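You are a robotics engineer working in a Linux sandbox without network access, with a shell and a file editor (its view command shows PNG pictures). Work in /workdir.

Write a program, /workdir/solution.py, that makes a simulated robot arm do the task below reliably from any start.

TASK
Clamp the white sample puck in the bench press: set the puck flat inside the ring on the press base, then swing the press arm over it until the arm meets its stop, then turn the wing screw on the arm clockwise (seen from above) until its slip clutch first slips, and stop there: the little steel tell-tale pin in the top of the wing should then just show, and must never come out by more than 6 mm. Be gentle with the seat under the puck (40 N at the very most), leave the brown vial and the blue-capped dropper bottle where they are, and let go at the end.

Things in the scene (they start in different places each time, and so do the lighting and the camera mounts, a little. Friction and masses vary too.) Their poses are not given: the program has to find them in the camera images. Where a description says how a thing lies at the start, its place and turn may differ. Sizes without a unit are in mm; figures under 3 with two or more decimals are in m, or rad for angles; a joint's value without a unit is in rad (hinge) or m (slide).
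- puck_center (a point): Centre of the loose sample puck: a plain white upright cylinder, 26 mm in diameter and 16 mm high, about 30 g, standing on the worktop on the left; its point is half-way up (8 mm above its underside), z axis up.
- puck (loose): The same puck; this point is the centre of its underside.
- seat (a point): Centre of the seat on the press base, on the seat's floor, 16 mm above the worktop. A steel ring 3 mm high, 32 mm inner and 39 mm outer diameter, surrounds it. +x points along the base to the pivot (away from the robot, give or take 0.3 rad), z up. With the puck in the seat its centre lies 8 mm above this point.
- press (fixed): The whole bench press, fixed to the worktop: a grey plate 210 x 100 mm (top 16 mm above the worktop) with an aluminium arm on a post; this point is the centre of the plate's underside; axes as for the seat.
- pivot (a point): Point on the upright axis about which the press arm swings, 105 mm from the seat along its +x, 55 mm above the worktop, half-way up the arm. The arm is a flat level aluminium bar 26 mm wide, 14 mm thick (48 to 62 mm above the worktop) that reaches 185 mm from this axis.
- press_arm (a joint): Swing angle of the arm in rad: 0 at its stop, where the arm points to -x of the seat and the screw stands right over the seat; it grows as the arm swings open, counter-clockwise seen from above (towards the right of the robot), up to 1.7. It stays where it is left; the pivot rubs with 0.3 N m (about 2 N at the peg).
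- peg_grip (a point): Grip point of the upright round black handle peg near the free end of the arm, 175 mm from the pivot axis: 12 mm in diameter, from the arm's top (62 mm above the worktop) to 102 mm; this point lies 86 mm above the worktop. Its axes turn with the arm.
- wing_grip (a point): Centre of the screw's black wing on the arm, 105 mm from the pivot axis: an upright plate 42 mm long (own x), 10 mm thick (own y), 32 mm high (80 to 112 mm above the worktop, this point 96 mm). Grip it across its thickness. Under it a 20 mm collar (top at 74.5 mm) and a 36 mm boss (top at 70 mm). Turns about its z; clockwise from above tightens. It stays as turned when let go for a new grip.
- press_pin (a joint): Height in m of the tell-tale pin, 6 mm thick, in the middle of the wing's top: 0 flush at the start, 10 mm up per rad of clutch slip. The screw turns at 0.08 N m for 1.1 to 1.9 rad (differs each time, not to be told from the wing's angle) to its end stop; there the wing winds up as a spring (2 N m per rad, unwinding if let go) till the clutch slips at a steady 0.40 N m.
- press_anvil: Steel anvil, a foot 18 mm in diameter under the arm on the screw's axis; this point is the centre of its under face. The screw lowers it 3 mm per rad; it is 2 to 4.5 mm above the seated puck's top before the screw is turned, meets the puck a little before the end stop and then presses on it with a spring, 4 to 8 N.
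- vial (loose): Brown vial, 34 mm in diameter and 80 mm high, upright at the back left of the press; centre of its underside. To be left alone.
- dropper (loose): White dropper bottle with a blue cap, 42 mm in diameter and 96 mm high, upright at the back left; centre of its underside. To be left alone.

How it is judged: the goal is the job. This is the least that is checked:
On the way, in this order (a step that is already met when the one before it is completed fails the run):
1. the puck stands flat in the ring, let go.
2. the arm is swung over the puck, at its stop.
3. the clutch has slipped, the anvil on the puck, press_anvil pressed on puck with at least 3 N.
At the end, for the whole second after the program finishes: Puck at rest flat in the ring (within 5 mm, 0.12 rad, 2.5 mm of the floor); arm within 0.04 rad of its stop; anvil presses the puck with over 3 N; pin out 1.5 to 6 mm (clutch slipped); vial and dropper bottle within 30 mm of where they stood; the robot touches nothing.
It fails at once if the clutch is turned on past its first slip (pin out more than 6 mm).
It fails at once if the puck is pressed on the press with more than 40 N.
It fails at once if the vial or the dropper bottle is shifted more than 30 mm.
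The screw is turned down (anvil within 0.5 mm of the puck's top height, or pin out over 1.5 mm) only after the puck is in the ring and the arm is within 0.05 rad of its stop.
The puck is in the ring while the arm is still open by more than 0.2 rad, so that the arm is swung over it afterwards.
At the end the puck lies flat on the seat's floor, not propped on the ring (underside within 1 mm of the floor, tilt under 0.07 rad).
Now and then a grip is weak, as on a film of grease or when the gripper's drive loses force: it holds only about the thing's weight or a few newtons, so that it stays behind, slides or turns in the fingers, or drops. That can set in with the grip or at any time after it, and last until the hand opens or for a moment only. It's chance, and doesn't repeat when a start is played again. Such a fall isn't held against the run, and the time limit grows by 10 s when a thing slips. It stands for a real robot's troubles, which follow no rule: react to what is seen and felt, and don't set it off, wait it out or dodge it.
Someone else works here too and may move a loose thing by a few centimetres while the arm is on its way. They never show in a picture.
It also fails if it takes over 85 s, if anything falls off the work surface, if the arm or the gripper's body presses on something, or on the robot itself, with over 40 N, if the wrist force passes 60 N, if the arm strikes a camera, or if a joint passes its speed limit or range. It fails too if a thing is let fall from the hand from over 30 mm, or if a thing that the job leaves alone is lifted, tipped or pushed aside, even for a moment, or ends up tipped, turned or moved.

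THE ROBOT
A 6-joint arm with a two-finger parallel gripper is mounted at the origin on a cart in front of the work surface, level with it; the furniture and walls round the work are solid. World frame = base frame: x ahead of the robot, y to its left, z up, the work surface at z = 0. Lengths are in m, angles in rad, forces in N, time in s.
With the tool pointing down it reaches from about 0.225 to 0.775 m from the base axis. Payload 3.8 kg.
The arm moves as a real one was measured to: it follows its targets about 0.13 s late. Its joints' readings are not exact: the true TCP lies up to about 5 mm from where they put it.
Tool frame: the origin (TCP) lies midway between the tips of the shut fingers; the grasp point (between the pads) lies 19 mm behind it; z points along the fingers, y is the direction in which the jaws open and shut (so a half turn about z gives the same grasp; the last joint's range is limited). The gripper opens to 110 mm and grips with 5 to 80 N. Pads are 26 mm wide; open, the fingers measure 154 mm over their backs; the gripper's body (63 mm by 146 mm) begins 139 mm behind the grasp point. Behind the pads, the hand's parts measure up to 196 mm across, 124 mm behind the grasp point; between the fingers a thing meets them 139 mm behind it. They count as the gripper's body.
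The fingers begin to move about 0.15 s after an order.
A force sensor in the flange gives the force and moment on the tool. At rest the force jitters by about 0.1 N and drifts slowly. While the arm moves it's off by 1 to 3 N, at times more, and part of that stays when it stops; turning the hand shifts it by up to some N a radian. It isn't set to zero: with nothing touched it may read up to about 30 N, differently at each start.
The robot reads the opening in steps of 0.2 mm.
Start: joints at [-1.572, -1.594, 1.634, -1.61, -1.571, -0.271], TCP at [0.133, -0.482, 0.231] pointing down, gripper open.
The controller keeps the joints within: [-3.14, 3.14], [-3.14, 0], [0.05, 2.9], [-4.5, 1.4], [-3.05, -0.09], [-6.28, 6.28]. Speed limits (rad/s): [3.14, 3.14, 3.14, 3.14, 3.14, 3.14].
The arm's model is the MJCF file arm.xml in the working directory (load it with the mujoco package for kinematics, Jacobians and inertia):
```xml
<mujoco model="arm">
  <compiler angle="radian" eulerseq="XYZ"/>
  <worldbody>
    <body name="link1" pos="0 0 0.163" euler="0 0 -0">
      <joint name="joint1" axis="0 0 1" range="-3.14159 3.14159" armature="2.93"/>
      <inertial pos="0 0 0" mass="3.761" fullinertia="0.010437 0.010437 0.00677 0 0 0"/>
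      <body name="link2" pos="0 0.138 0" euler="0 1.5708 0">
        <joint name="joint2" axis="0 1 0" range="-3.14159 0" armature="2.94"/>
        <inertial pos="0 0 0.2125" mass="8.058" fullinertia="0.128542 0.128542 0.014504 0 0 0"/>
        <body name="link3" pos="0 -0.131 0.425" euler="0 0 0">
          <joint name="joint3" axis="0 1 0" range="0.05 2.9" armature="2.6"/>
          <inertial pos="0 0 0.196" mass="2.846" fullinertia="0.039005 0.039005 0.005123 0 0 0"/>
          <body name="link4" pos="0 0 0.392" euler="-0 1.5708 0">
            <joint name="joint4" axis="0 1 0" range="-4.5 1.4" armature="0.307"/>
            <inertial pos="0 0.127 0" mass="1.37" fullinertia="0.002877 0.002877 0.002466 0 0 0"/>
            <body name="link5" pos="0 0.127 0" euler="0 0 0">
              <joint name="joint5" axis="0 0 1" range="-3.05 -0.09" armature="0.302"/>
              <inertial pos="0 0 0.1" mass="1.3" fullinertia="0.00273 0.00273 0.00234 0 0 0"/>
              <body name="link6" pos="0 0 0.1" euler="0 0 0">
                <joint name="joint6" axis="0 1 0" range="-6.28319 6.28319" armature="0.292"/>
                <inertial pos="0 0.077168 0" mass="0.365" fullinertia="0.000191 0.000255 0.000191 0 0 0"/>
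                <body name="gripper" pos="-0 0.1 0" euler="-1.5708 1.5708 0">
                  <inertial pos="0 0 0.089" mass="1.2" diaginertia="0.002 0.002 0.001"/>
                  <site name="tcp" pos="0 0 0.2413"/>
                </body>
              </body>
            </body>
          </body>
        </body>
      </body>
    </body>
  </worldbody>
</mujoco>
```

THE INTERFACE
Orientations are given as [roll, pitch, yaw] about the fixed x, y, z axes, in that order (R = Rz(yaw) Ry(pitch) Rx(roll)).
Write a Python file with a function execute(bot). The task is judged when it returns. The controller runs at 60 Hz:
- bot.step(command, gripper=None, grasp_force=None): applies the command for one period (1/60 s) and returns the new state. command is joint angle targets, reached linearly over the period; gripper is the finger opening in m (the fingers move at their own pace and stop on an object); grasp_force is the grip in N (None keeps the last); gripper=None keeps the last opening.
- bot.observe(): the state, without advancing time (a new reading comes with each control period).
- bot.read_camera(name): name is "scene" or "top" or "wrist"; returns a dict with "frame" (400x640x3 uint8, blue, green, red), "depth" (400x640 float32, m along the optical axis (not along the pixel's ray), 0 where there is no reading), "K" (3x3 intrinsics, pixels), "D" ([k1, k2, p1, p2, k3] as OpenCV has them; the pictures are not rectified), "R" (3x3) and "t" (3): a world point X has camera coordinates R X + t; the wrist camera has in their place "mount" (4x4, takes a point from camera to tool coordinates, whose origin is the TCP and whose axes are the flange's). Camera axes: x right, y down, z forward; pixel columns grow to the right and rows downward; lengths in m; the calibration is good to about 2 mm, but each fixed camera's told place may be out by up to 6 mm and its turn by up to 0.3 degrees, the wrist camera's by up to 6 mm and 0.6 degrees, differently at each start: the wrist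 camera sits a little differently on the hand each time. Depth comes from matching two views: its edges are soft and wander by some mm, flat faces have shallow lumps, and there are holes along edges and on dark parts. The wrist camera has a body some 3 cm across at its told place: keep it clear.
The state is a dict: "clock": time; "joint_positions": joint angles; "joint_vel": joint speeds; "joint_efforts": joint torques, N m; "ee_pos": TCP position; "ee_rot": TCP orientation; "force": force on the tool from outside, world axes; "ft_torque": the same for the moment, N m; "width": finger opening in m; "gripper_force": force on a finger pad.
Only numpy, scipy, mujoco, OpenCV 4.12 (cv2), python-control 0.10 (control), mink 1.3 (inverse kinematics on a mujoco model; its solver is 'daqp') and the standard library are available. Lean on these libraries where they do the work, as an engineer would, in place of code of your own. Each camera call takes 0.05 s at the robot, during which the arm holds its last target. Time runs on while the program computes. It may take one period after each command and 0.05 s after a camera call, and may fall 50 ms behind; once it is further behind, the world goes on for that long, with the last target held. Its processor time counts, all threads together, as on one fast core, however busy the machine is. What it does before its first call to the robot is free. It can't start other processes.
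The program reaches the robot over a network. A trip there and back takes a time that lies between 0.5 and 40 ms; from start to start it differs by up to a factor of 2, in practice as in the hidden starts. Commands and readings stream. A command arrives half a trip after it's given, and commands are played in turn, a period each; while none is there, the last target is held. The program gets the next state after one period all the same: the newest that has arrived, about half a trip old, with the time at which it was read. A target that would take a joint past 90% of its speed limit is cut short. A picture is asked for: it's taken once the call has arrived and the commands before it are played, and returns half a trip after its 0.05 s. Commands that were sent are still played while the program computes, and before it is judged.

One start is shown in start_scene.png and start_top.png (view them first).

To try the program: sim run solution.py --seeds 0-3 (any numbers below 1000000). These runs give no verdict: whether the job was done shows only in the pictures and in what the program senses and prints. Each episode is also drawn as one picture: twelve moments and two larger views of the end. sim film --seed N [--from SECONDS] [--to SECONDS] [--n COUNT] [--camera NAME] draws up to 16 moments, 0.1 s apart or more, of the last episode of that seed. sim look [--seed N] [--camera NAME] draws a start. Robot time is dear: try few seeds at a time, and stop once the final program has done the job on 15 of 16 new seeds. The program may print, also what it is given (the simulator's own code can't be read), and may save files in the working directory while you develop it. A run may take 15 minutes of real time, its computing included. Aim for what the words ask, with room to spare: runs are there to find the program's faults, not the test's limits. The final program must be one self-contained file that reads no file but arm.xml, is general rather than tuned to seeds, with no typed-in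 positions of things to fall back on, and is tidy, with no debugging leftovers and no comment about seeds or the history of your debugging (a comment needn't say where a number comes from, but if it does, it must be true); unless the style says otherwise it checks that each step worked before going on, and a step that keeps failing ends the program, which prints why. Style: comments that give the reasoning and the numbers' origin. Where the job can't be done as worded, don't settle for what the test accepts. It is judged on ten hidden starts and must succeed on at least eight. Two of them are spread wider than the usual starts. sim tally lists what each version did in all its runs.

View /workdir/start_scene.png

View /workdir/start_top.png

```bash
cd /workdir; ls -la; sim --help; sim run --help; sim film --help; sim look --help; nproc; python -V
```

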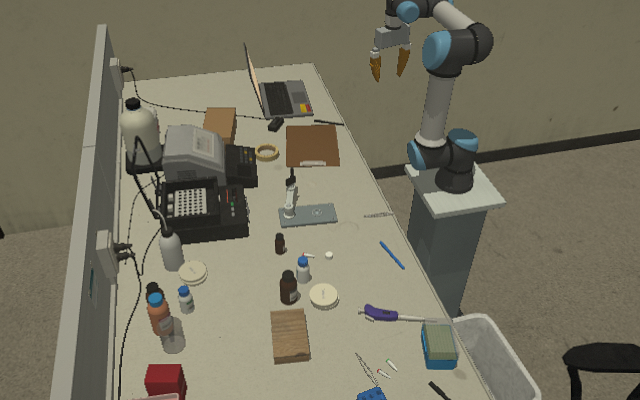

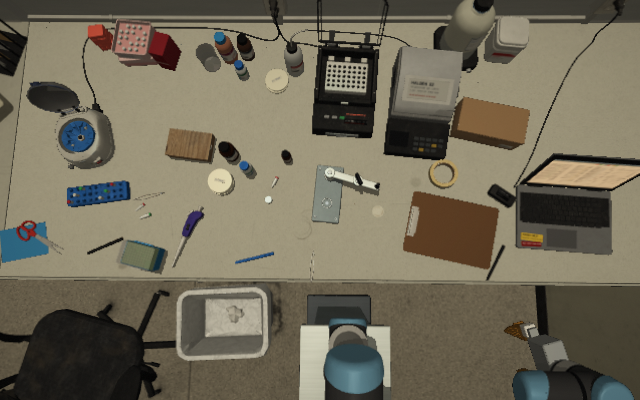

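```text
total 684
drwxr-xr-x  3 agent agent   4096 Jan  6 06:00 .
drwxr-xr-x 23 root  root    4096 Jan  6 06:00 ..
-rw-r--r--  1 agent agent   1907 Jan  1  1970 arm.xml
drwxr-xr-x  2 agent agent   4096 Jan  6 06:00 pics
-rw-r--r--  1 agent agent 352658 Jan  1  1970 start_scene.png
-rw-r--r--  1 agent agent 326086 Jan  1  1970 start_top.png
usage: sim [-h] {run,look,film,tally} ...

positional arguments:
  {run,look,film,tally}

options:
  -h, --help            show this help message and exit
usage: sim run [-h] [--seeds SEEDS] [--film] program

positional arguments:
  program

options:
  -h, --help     show this help message and exit
  --seeds SEEDS
  --film
usage: sim film [-h] [--seed SEED] [--from START] [--to STOP] [--n N]
                [--camera CAMERA]

options:
  -h, --help       show this help message and exit
  --seed SEED
  --from START
  --to STOP
  --n N
  --camera CAMERA
usage: sim look [-h] [--seed SEED] [--camera CAMERA]

options:
  -h, --help       show this help message and exit
  --seed SEED
  --camera CAMERA
4
Python 3.13.15
```

```bash
cd /workdir; for s in 1 2 3; do sim look --seed $s --camera top; done; sim look --seed 1 --camera wrist; ls pics; sim tally
```

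```text
picture: /workdir/pics/look_1.png
picture: /workdir/pics/look_2.png
picture: /workdir/pics/look_3.png
picture: /workdir/pics/look_4.png
look_1.png
look_2.png
look_3.png
look_4.png
no runs yet
```

```bash
cd /workdir; python -c "
import cv2,numpy as np
a=[cv2.imread(f'pics/look_{i}.png') for i in (1,2,3,4)]
print([x.shape for x in a])
cv2.imwrite('m.png',np.vstack([np.hstack(a[:2]),np.hstack(a[2:])]))"
```

View /workdir/m.png

```text
[(400, 640, 3), (400, 640, 3), (400, 640, 3), (400, 640, 3)]
```

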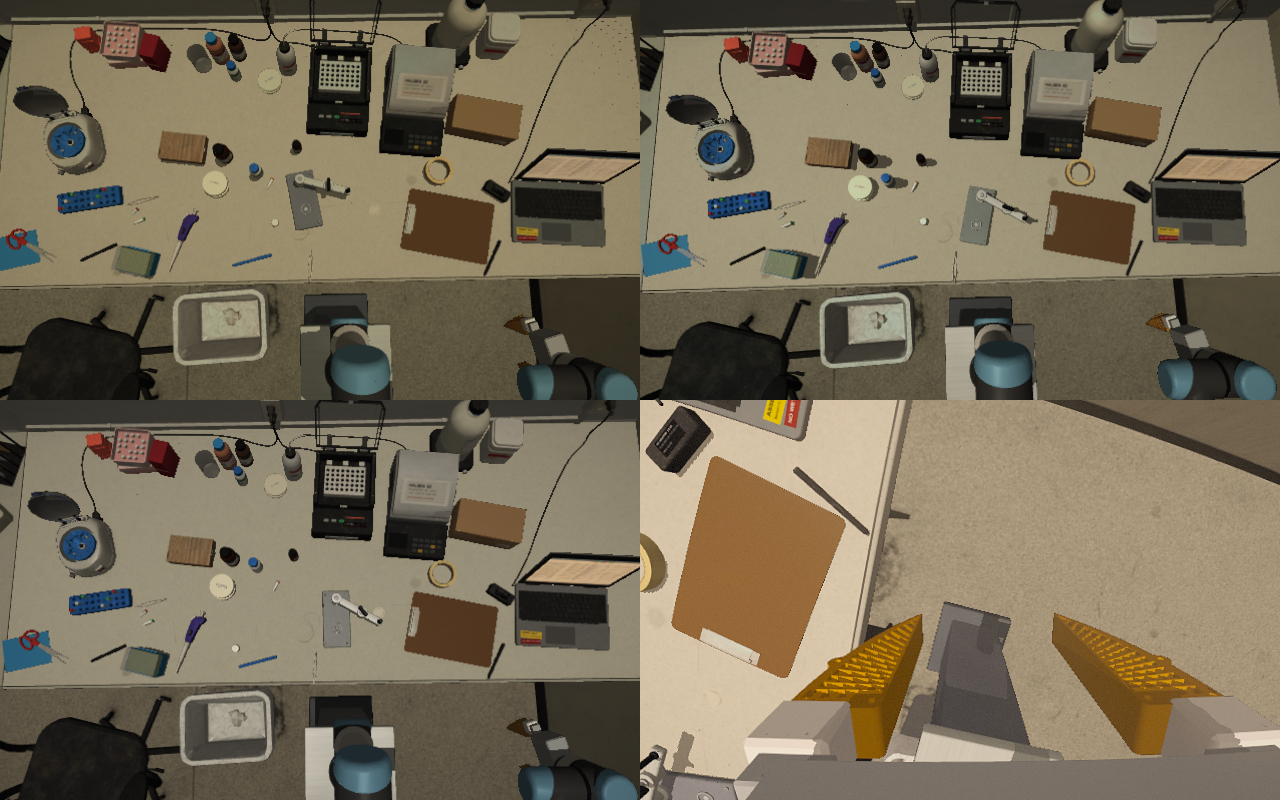

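```bash
cd /workdir; mkdir -p d; cat > p0.py <<'E'
import numpy as np, pickle, time
def execute(bot):
    s=bot.observe(); print(s)
    out={n:bot.read_camera(n) for n in ("top","scene","wrist")}
    out['s']=s
    for n in ("top","scene","wrist"):
        print(n,{k:v for k,v in out[n].items() if k not in('frame','depth')})
    pickle.dump(out,open(f'd/s_{int(time.time()*1000)}.pk','wb'))
E
sim run p0.py --seeds 0; ls d
```

```text
seed 0: ran (1.72 s, 0.22 s of it while the program computed)
  peaks (forces smoothed over 0.04 s; joint_speed as a share of its limit): {'wrist_N': 0.03, 'joint_speed': 0.0}
  printed:
    {'clock': 0.0, 'joint_positions': array([-1.5723  , -1.594296,  1.633812, -1.610304, -1.5708  , -0.271308]), 'joint_vel': array([ 0.00160684, -0.00069092, -0.00293787, -0.00117773, -0.00269452,
           -0.00026805]), 'joint_efforts': array([ 1.57473595e-02, -2.35412044e+01, -2.45469667e+01, -2.82310255e+00,
           -8.65462457e-03,  8.18328832e-03]), 'ee_pos': array([ 0.13327427, -0.48190564,  0.23109558]), 'ee_rot': array([-3.14159135e+00, -9.00659955e-06,  1.84060065e+00]), 'force': array([  4.80304278,   8.62163591, -14.40233928]), 'ft_torque': array([ 0.28984399, -0.30435898, -0.08476702]), 'gripper_force': 0.0, 'width': 0.110532}
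    top {'K': array([[377.06395846,   0.        , 322.60087826],
           [  0.        , 377.06395846, 202.88661916],
           [  0.        ,   0.        ,   1.        ]]), 'D': array([0.00987325, 0.        , 0.        , 0.        , 0.        ]), 'R': array([[ 0.00262308, -0.99999431,  0.00212212],
           [-0.98842896, -0.00291458, -0.15165651],
           [ 0.15166183, -0.00169976, -0.98843098]]), 't': array([0.09362277, 0.61206414, 1.30646168])}
    scene {'K': array([[541.53936325,   0.        , 316.45637001],
           [  0.        , 541.53936325, 206.03114703],
           [  0.        ,   0.        ,   1.        ]]), 'D': array([0.02084961, 0.        , 0.        , 0.        , 0.        ]), 'R': array([[-0.96071908,  0.27709354, -0.01542791],
           [ 0.19207908,  0.62377988, -0.75763071],
           [-0.20031096, -0.73083366, -0.6525011 ]]), 't': array([ 0.52784584, -0.09264348,  2.17229891])}
    wrist {'K': array([[277.28445723,   0.        , 323.90073007],
           [  0.        , 277.28445723, 194.4157203 ],
           [  0.        ,   0.        ,   1.        ]]), 'D': array([-0.04228745,  0.        ,  0.        ,  0.        ,  0.        ]), 'mount': array([[ 9.18950386e-04,  9.68232061e-01,  2.50051658e-01,
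            -8.20545514e-02],
           [-9.99999453e-01,  1.01457582e-03, -2.53527446e-04,
             2.39377347e-02],
           [-4.99169768e-04, -2.50051288e-01,  9.68232464e-01,
            -2.20847194e-01],
           [ 0.00000000e+00,  0.00000000e+00,  0.00000000e+00,
             1.00000000e+00]])}
1 run
s_1799215372151.pk
```

```bash
cd /workdir; cat > v.py <<'E'
import numpy as np,cv2,pickle,glob
def cloud(c,T=None):
    h,w=c['depth'].shape
    uv=np.stack(np.meshgrid(np.arange(w),np.arange(h)),-1).reshape(-1,1,2).astype(np.float32)
    n=cv2.undistortPoints(uv,c['K'],c['D']).reshape(h,w,2)
    P=np.dstack([n,np.ones((h,w))])*c['depth'][...,None]
    if T is None: return (P-c['t'])@c['R']
    return P@T[:3,:3].T+T[:3,3]
E
python -c "
from v import *
o=pickle.load(open(glob.glob('d/s_*')[0],'rb'))
r=[]
for n in ('top','scene'):
  c=o[n];P=cloud(c);z=P[...,2]
  im=cv2.applyColorMap(np.clip((z+.01)/.08*255,0,255).astype(np.uint8),cv2.COLORMAP_TURBO);im[c['depth']==0]=0
  r.append(np.hstack([cv2.resize(x[130:290,200:420],None,fx=3.5,fy=3.5,interpolation=0) for x in (c['frame'],im)]))
cv2.imwrite('m.png',np.vstack(r))
P=cloud(o['top'])
for u,v in [(268,200),(326,203),(330,174),(286,157),(246,168),(221,181),(345,130),(415,150),(300,275),(235,248)]: print(u,v,P[v,u])
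"
```

View /workdir/m.png

```text
268 200 [0.62875846 0.29776094 0.00275577]
326 203 [0.61765146 0.08268828 0.00593008]
330 174 [7.28672769e-01 6.77486998e-02 7.18136533e-04]
286 157 [0.79352201 0.23392894 0.00215921]
246 168 [0.7265869  0.36363524 0.09781342]
221 181 [0.6944832  0.46766064 0.02915679]
345 130 [0.87385344 0.01514036 0.07681028]
415 150 [ 0.8055163  -0.2400012   0.05805196]
300 275 [ 0.35549007  0.17629437 -0.00435456]
235 248 [0.45160342 0.41268849 0.00517885]
```

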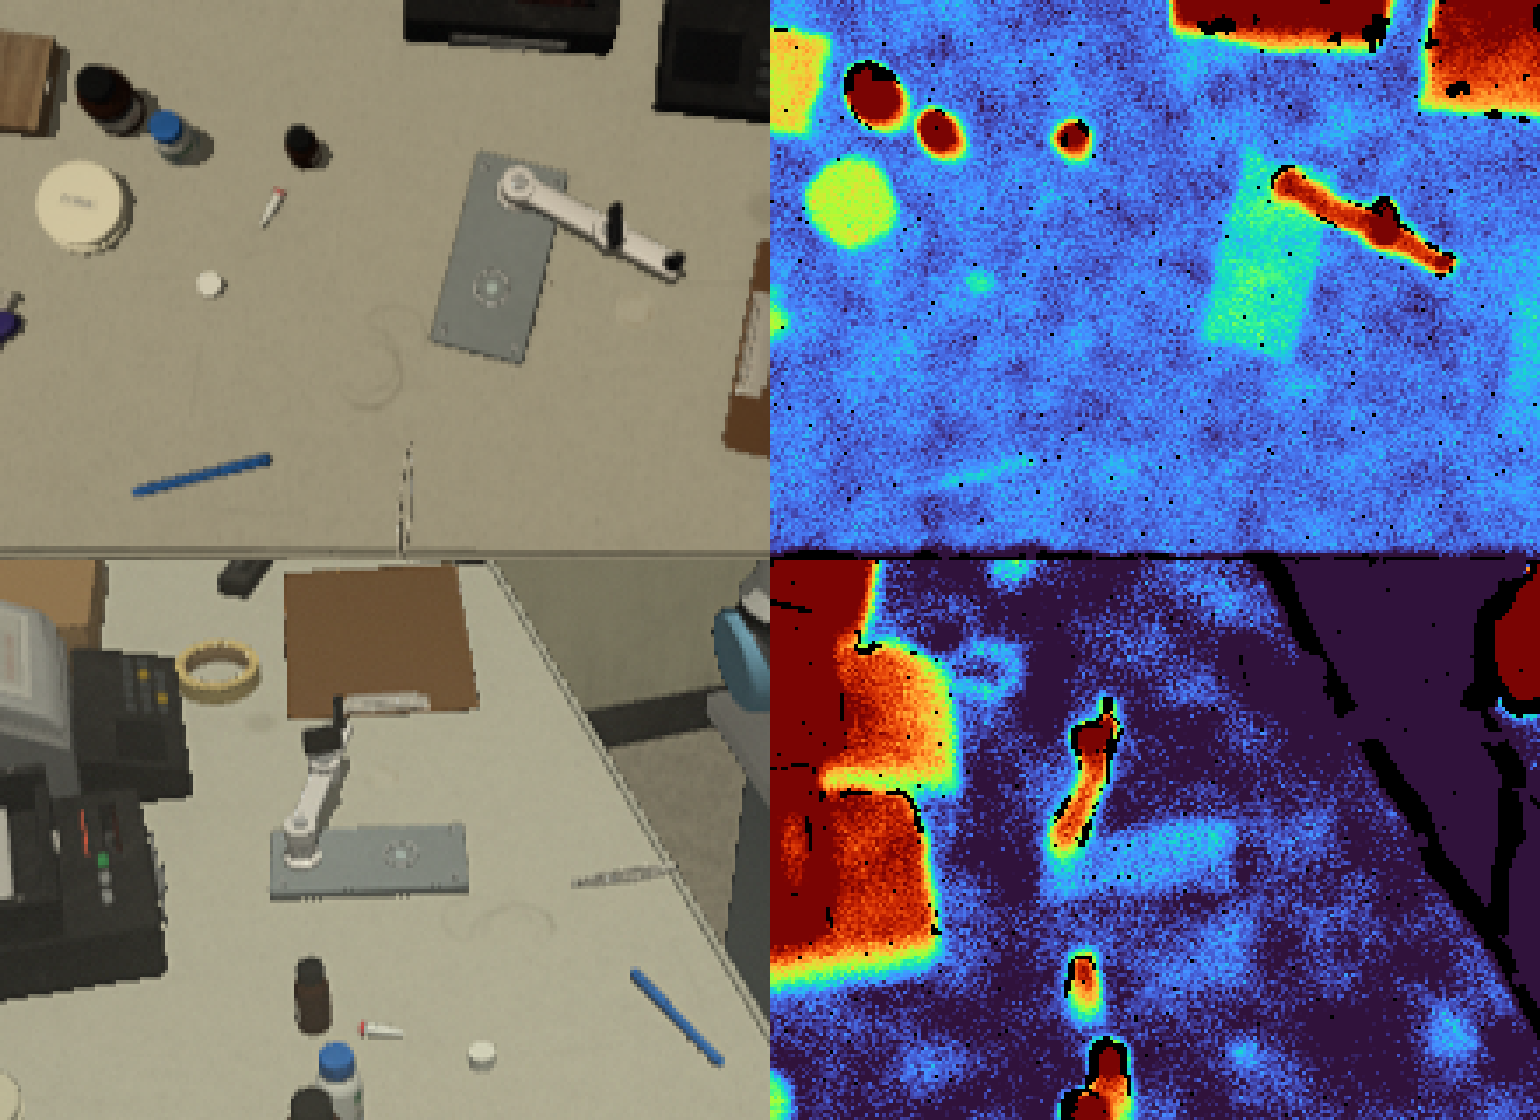

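```bash
cd /workdir; cat > base.py <<'E'
import cv2
import mink
import mujoco
import numpy as np
from scipy.spatial.transform import Rotation
DT=1/60
def down(yaw):
    return Rotation.from_euler("xyz",[np.pi,0,yaw]).as_matrix()
class Arm:
    def __init__(s,bot):
        s.bot=bot
        s.model=mujoco.MjModel.from_xml_path("arm.xml")
        s.cfg=mink.Configuration(s.model)
        s.task=mink.FrameTask("tcp","site",1.0,1.0)
        s.state=bot.observe()
        s.q=s.state["joint_positions"].copy()
        s.pos=s.state["ee_pos"].copy(); s.yaw=s.state["ee_rot"][2]
        s.log=[]
    def go(s,pos,yaw,**kw):
        s.task.set_target(mink.SE3.from_rotation_and_translation(mink.SO3.from_matrix(down(yaw)),np.asarray(pos,float)))
        s.cfg.update(s.q)
        for _ in range(2):
            s.cfg.integrate_inplace(mink.solve_ik(s.cfg,[s.task],1.0,"daqp",damping=1e-9,limits=[]),1.0)
        s.q=s.cfg.q.copy(); s.pos=np.array(pos,float); s.yaw=yaw
        s.state=s.bot.step(s.q,**kw); s.log.append(dict(s.state,cmd=np.r_[pos,yaw]))
    def wait(s,t,**kw):
        for _ in range(int(t/DT)): s.go(s.pos,s.yaw,**kw)
    def move(s,pos,yaw,v=.35,w=1.6):
        p0,y0=s.pos.copy(),s.yaw; pos=np.array(pos,float)
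        T=max(.4,1.5*np.linalg.norm(pos-p0)/v,1.5*abs(yaw-y0)/w); n=int(T/DT)
        for i in range(1,n+1):
            u=i/n;u=u**3*(10-15*u+6*u*u)
            s.go(p0+(pos-p0)*u,y0+(yaw-y0)*u)
E
cat base.py > p1.py; cat >> p1.py <<'E'
import pickle,time
def execute(bot):
    a=Arm(bot); out={'top':bot.read_camera('top'),'v':[]}
    def snap():
        a.wait(.5); c=bot.read_camera('wrist'); c['s']=bot.observe(); out['v'].append(c); print(c['s']['ee_pos']-a.pos,c['s']['ee_rot'][2]-a.yaw,c['s']['joint_positions'].round(2))
    a.move([.42,-.25,.25],1.57)
    a.move([.62,.03,.16],0); snap()
    a.move([.62,.03,.16],1.57); snap()
    a.move([.62,.03,.16],3.14); snap()
    a.move([.62,.03,.16],1.2,w=.8); a.wait(1)
    a.move([.58,.27,.16],0); snap()
    a.wait(1.5,gripper=0.0); snap()
    out['log']=a.log
    pickle.dump(out,open('d/p1.pk','wb'))
E
sim run p1.py --seeds 0; python -c "
from v import *
from scipy.spatial.transform import Rotation as Ro
o=pickle.load(open('d/p1.pk','rb'))
r=[]
for c in [o['v'][i] for i in (0,1,3,4)]:
  T=np.eye(4);T[:3,:3]=Ro.from_euler('xyz',c['s']['ee_rot']).as_matrix();T[:3,3]=c['s']['ee_pos']
  z=cloud(c,T@c['mount'])[...,2]
  im=cv2.applyColorMap(np.clip((z+.01)/.13*255,0,255).astype(np.uint8),cv2.COLORMAP_TURBO);im[c['depth']==0]=0
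  r.append(np.hstack([c['frame'],im]))
cv2.imwrite('m.png',np.vstack(r))
"; python -c "import matplotlib"
```

View /workdir/m.png

```text
seed 0: ran (17.57 s, 0.1 s of it while the program computed)
  peaks (forces smoothed over 0.04 s; joint_speed as a share of its limit): {'wrist_N': 1.65, 'joint_speed': 0.86}
  printed:
    [ 1.29728733e-06 -6.42312171e-06  4.08377706e-07] 4.653589410930081e-06 [-0.17 -1.28  1.46 -1.75 -1.57  2.97]
    [ 1.33272510e-06 -6.42917741e-06  7.68146259e-06] -1.1346485343732837e-05 [-0.17 -1.28  1.46 -1.75 -1.57  1.4 ]
    [ 1.29728733e-06 -6.42312171e-06  4.08377706e-07] -1.534641058187347e-05 [-0.17 -1.28  1.46 -1.75 -1.57 -0.17]
    [2.38673717e-06 4.65958917e-07 2.88061761e-07] 1.665359737512695e-05 [ 0.22 -1.24  1.4  -1.73 -1.57  3.37]
    [-8.18262274e-07  7.43397777e-06  7.79498287e-06] 4.653577124535957e-06 [ 0.22 -1.24  1.4  -1.73 -1.57  3.37]
seed 0 drawn, picture: /workdir/pics/film_2_0.png
1 run
```

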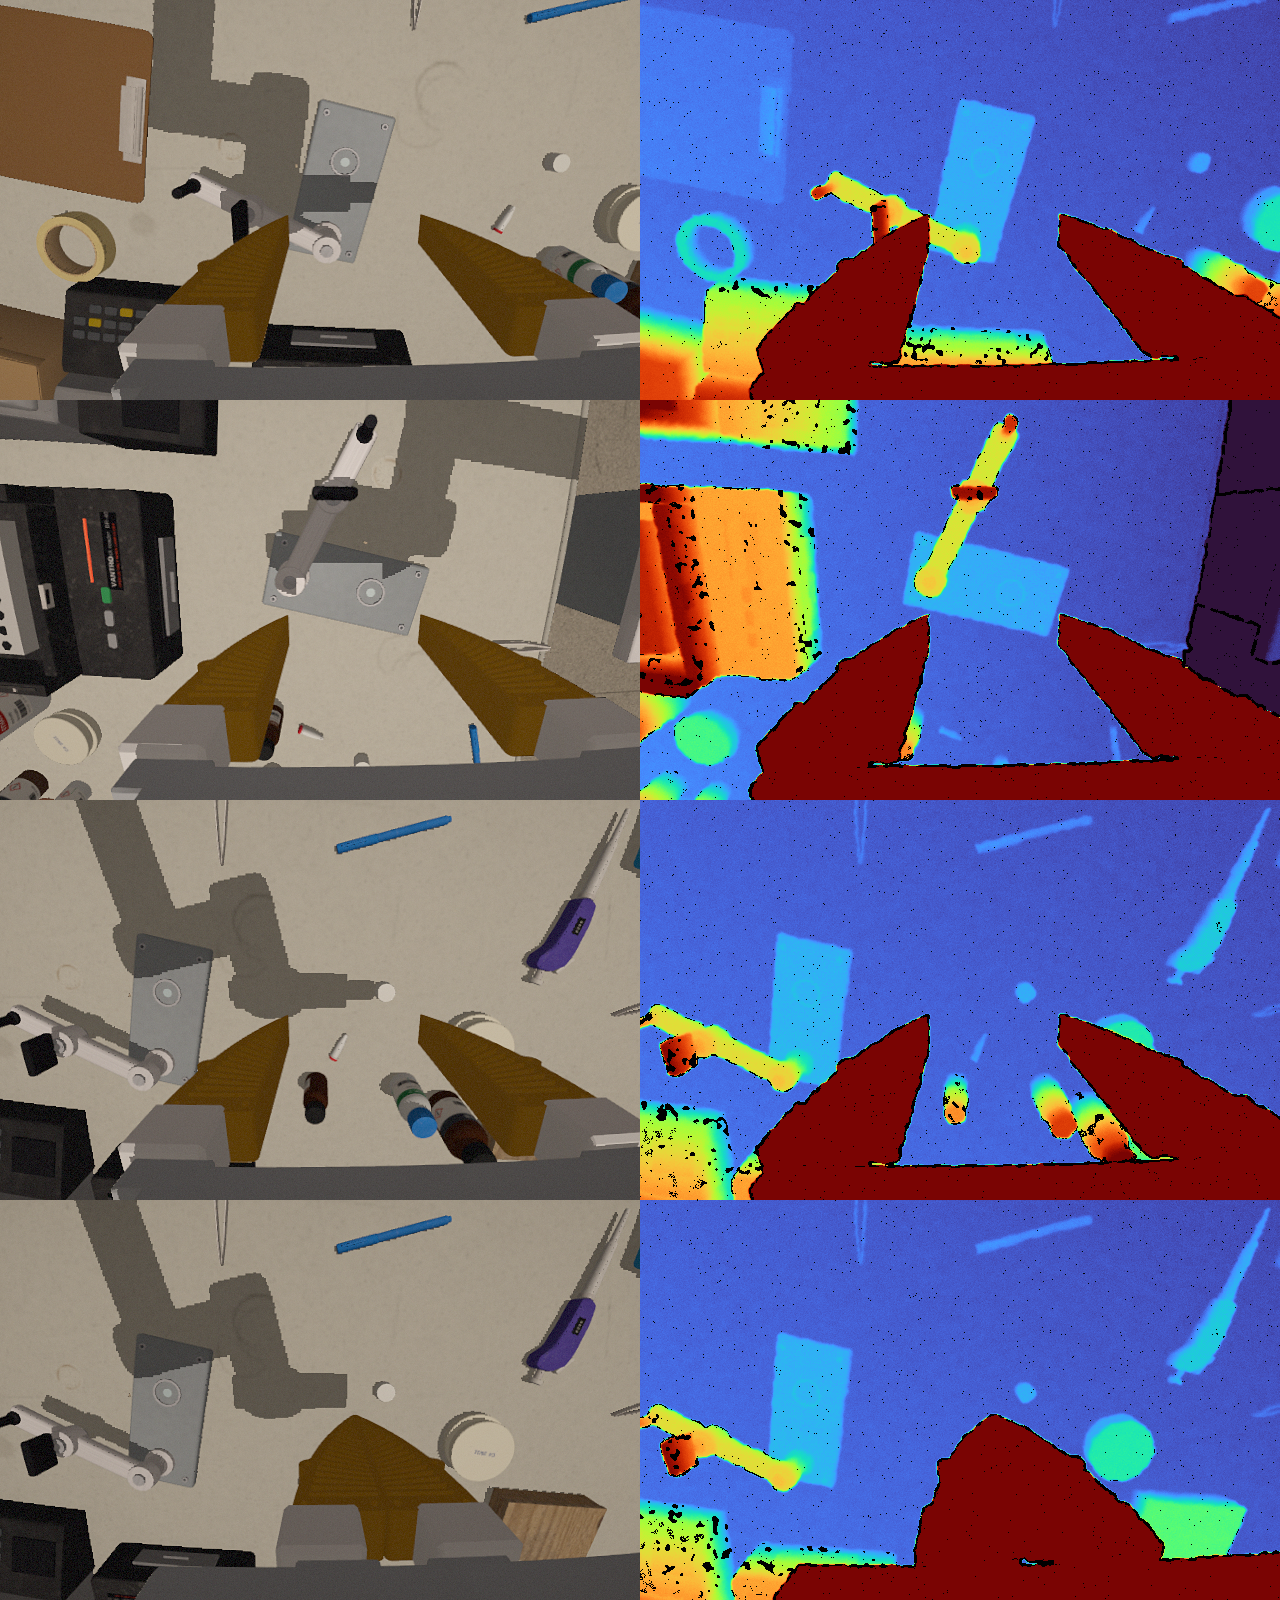

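```bash
cd /workdir; cat > a1.py <<'E'
from v import *
import matplotlib; matplotlib.use('Agg'); import matplotlib.pyplot as plt
from scipy.spatial.transform import Rotation as Ro
o=pickle.load(open('d/p1.pk','rb'))
f,ax=plt.subplots(3,3,figsize=(18,16))
for k,c in enumerate(o['v'][:3]):
  T=np.eye(4);T[:3,:3]=Ro.from_euler('xyz',c['s']['ee_rot']).as_matrix();T[:3,3]=c['s']['ee_pos']
  P=cloud(c,T@c['mount']);ok=c['depth']>0; col=c['frame'][ok][:,::-1]/255;P=P[ok]
  m=(abs(P[:,2])<.006)&(np.hypot(P[:,0]-.6,P[:,1]-.12)<.2)
  A=np.c_[P[m,:2]-[.62,.03],np.ones(m.sum())];pl=np.linalg.lstsq(A,P[m,2],rcond=None)[0];print(pl,np.std(A@pl-P[m,2]))
  m=(P[:,2]<.14)&(P[:,0]>.5)&(P[:,0]<.8)&(P[:,1]>-.16)&(P[:,1]<.14);Q=P[m];i=np.argsort(Q[:,2])
  ax[0,k].scatter(Q[i,0],Q[i,1],c=Q[i,2],s=4,cmap='turbo',vmin=0,vmax=.12);ax[0,k].set_aspect(1);ax[0,k].grid()
  j=(abs(Q[:,0]-.585)<.04)&(abs(Q[:,1]-.04)<.04)
  ax[1,k].scatter(Q[j,0],Q[j,1],c=Q[j,2],s=50,cmap='turbo',vmin=.012,vmax=.022);ax[1,k].set_aspect(1)
  ax[2,k].scatter(Q[j,0],Q[j,1],c=col[m][j],s=50);ax[2,k].set_aspect(1)
plt.tight_layout();plt.savefig('m.png',dpi=85)
L=o['log'];g=lambda k:np.array([s[k] for s in L]);t=g('clock')
f,ax=plt.subplots(4,figsize=(15,12));ax[0].plot(t,g('force')-g('force')[0]);ax[1].plot(t,g('ft_torque')-g('ft_torque')[0]);ax[2].plot(t,g('cmd')[:,3],t,np.unwrap(g('ee_rot')[:,2]));ax[3].plot(t,g('width'))
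for a in ax:a.grid()
plt.tight_layout();plt.savefig('m2.png',dpi=85)
E
python a1.py
```

View /workdir/m.png

View /workdir/m2.png

```text
[ 0.00759158 -0.00695656  0.00370132] 0.0008307605498879552
[0.01221647 0.00341574 0.00363511] 0.0007747550283689618
[0.00241083 0.0069924  0.00375053] 0.000723455656783405
```

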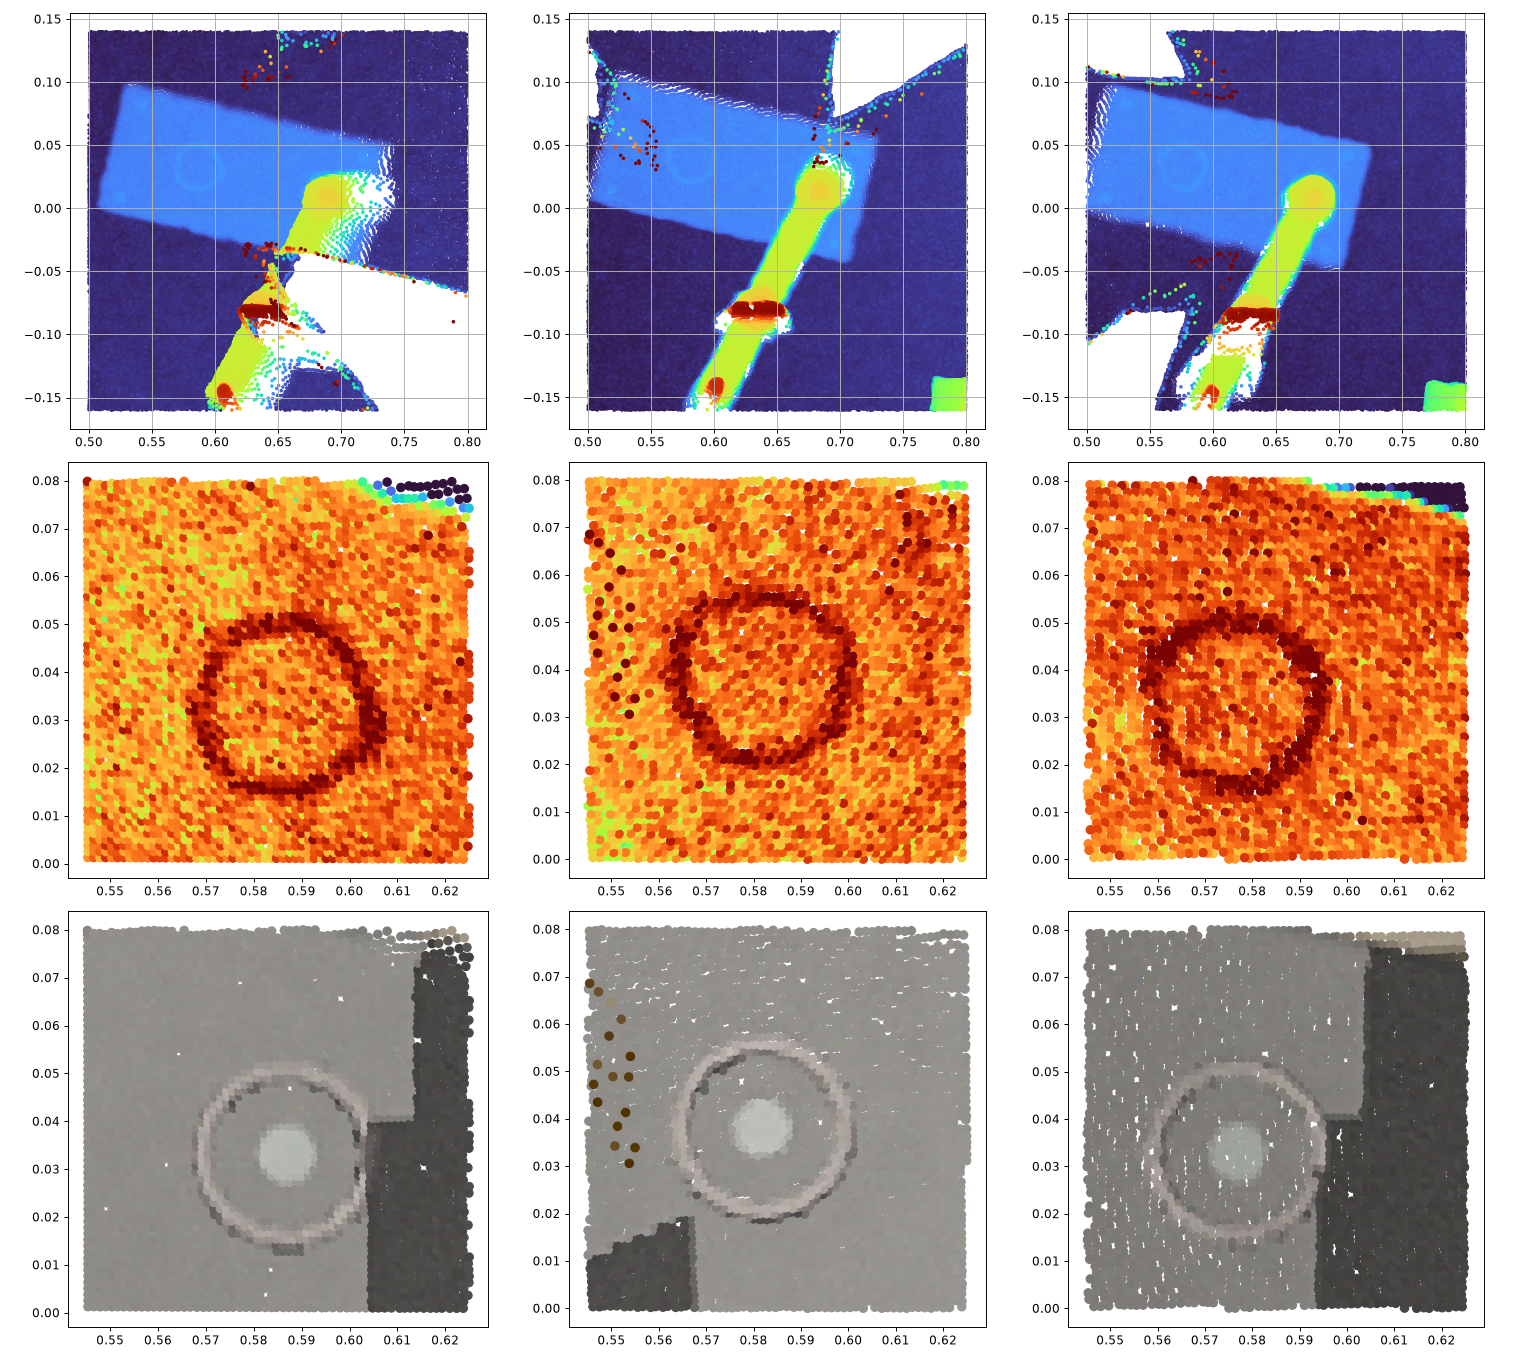

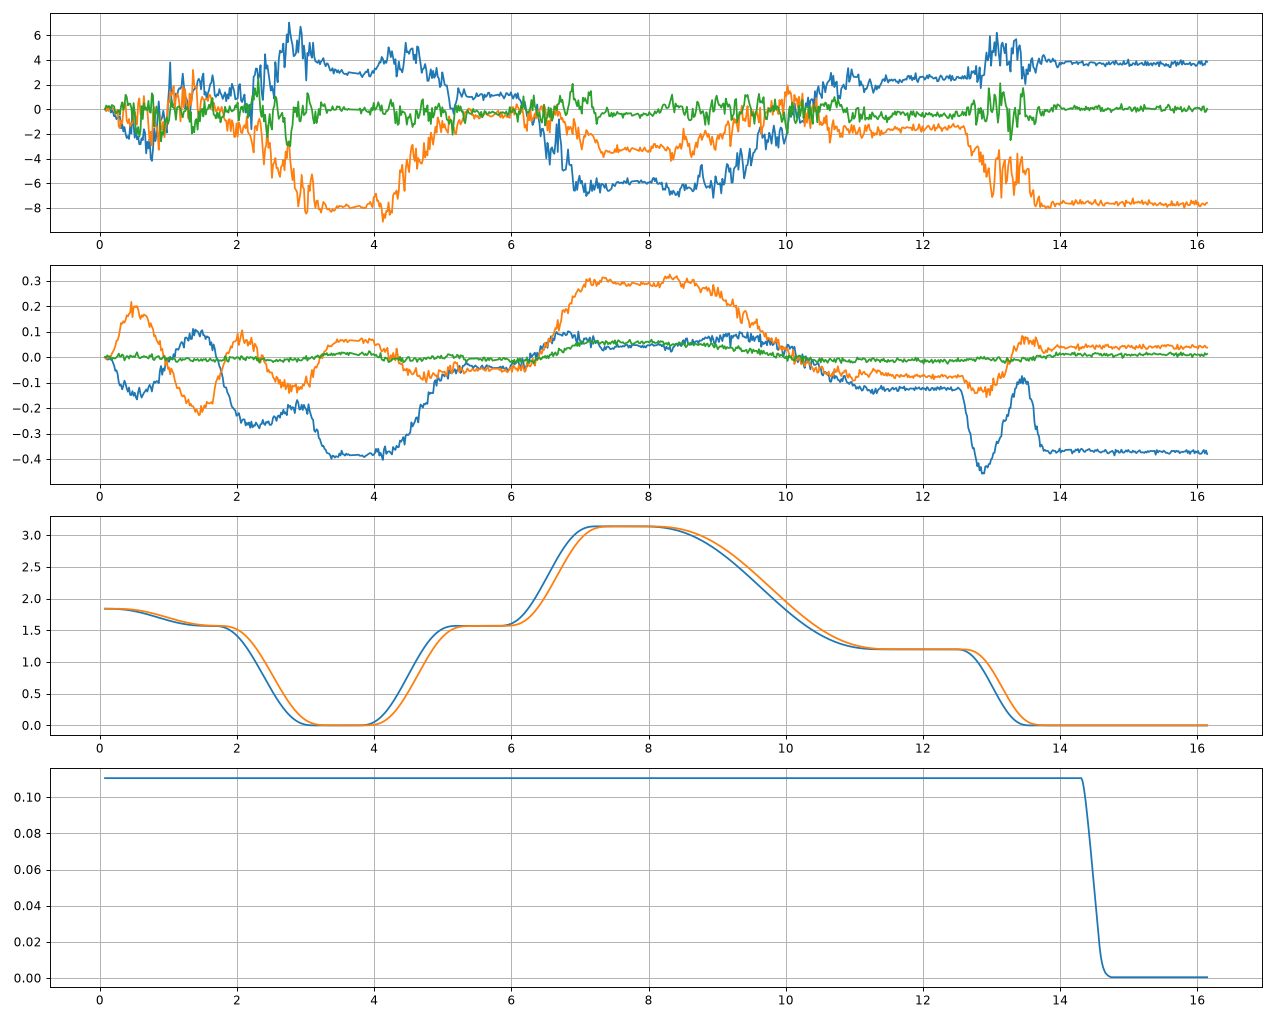

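```bash
cd /workdir; cat > p0.py <<'E'
import pickle, time
def execute(bot):
    out={n:bot.read_camera(n) for n in ("top","wrist")}
    pickle.dump(out,open(f'd/s_{time.time_ns()}.pk','wb'))
E
sim run p0.py --seeds 1-9 | tail -3; cat > a2.py <<'E'
from v import *
import matplotlib; matplotlib.use('Agg'); import matplotlib.pyplot as plt
f,ax=plt.subplots(4,5,figsize=(20,13));ax=ax.ravel()
for k,fn in enumerate(sorted(glob.glob('d/s_*'))):
  c=pickle.load(open(fn,'rb'))['top'];P=cloud(c)
  ax[2*k].imshow(c['frame'][130:285,190:420,::-1]);ax[2*k+1].imshow(P[130:285,190:420,2],vmin=-.01,vmax=.04,cmap='turbo')
for a in ax:a.axis('off')
plt.tight_layout();plt.savefig('m.png',dpi=90)
o=pickle.load(open('d/p1.pk','rb'));f,ax=plt.subplots(2,2,figsize=(16,12))
for k,c in enumerate(o['v'][3:5]):
  P=cloud(c,c['mount'])[c['depth']>0];P=P[P[:,2]<.03]
  ax[k,0].plot(P[:,1],-P[:,2],',');ax[k,1].plot(P[:,0],-P[:,2],',')
for a in ax.ravel():a.set_aspect(1);a.grid()
plt.tight_layout();plt.savefig('m2.png',dpi=80)
E
python a2.py
```

View /workdir/m.png

View /workdir/m2.png

```text
seed 9: ran (1.42 s)
  peaks (forces smoothed over 0.04 s; joint_speed as a share of its limit): {'wrist_N': 0.03, 'joint_speed': 0.0}
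9 run
```

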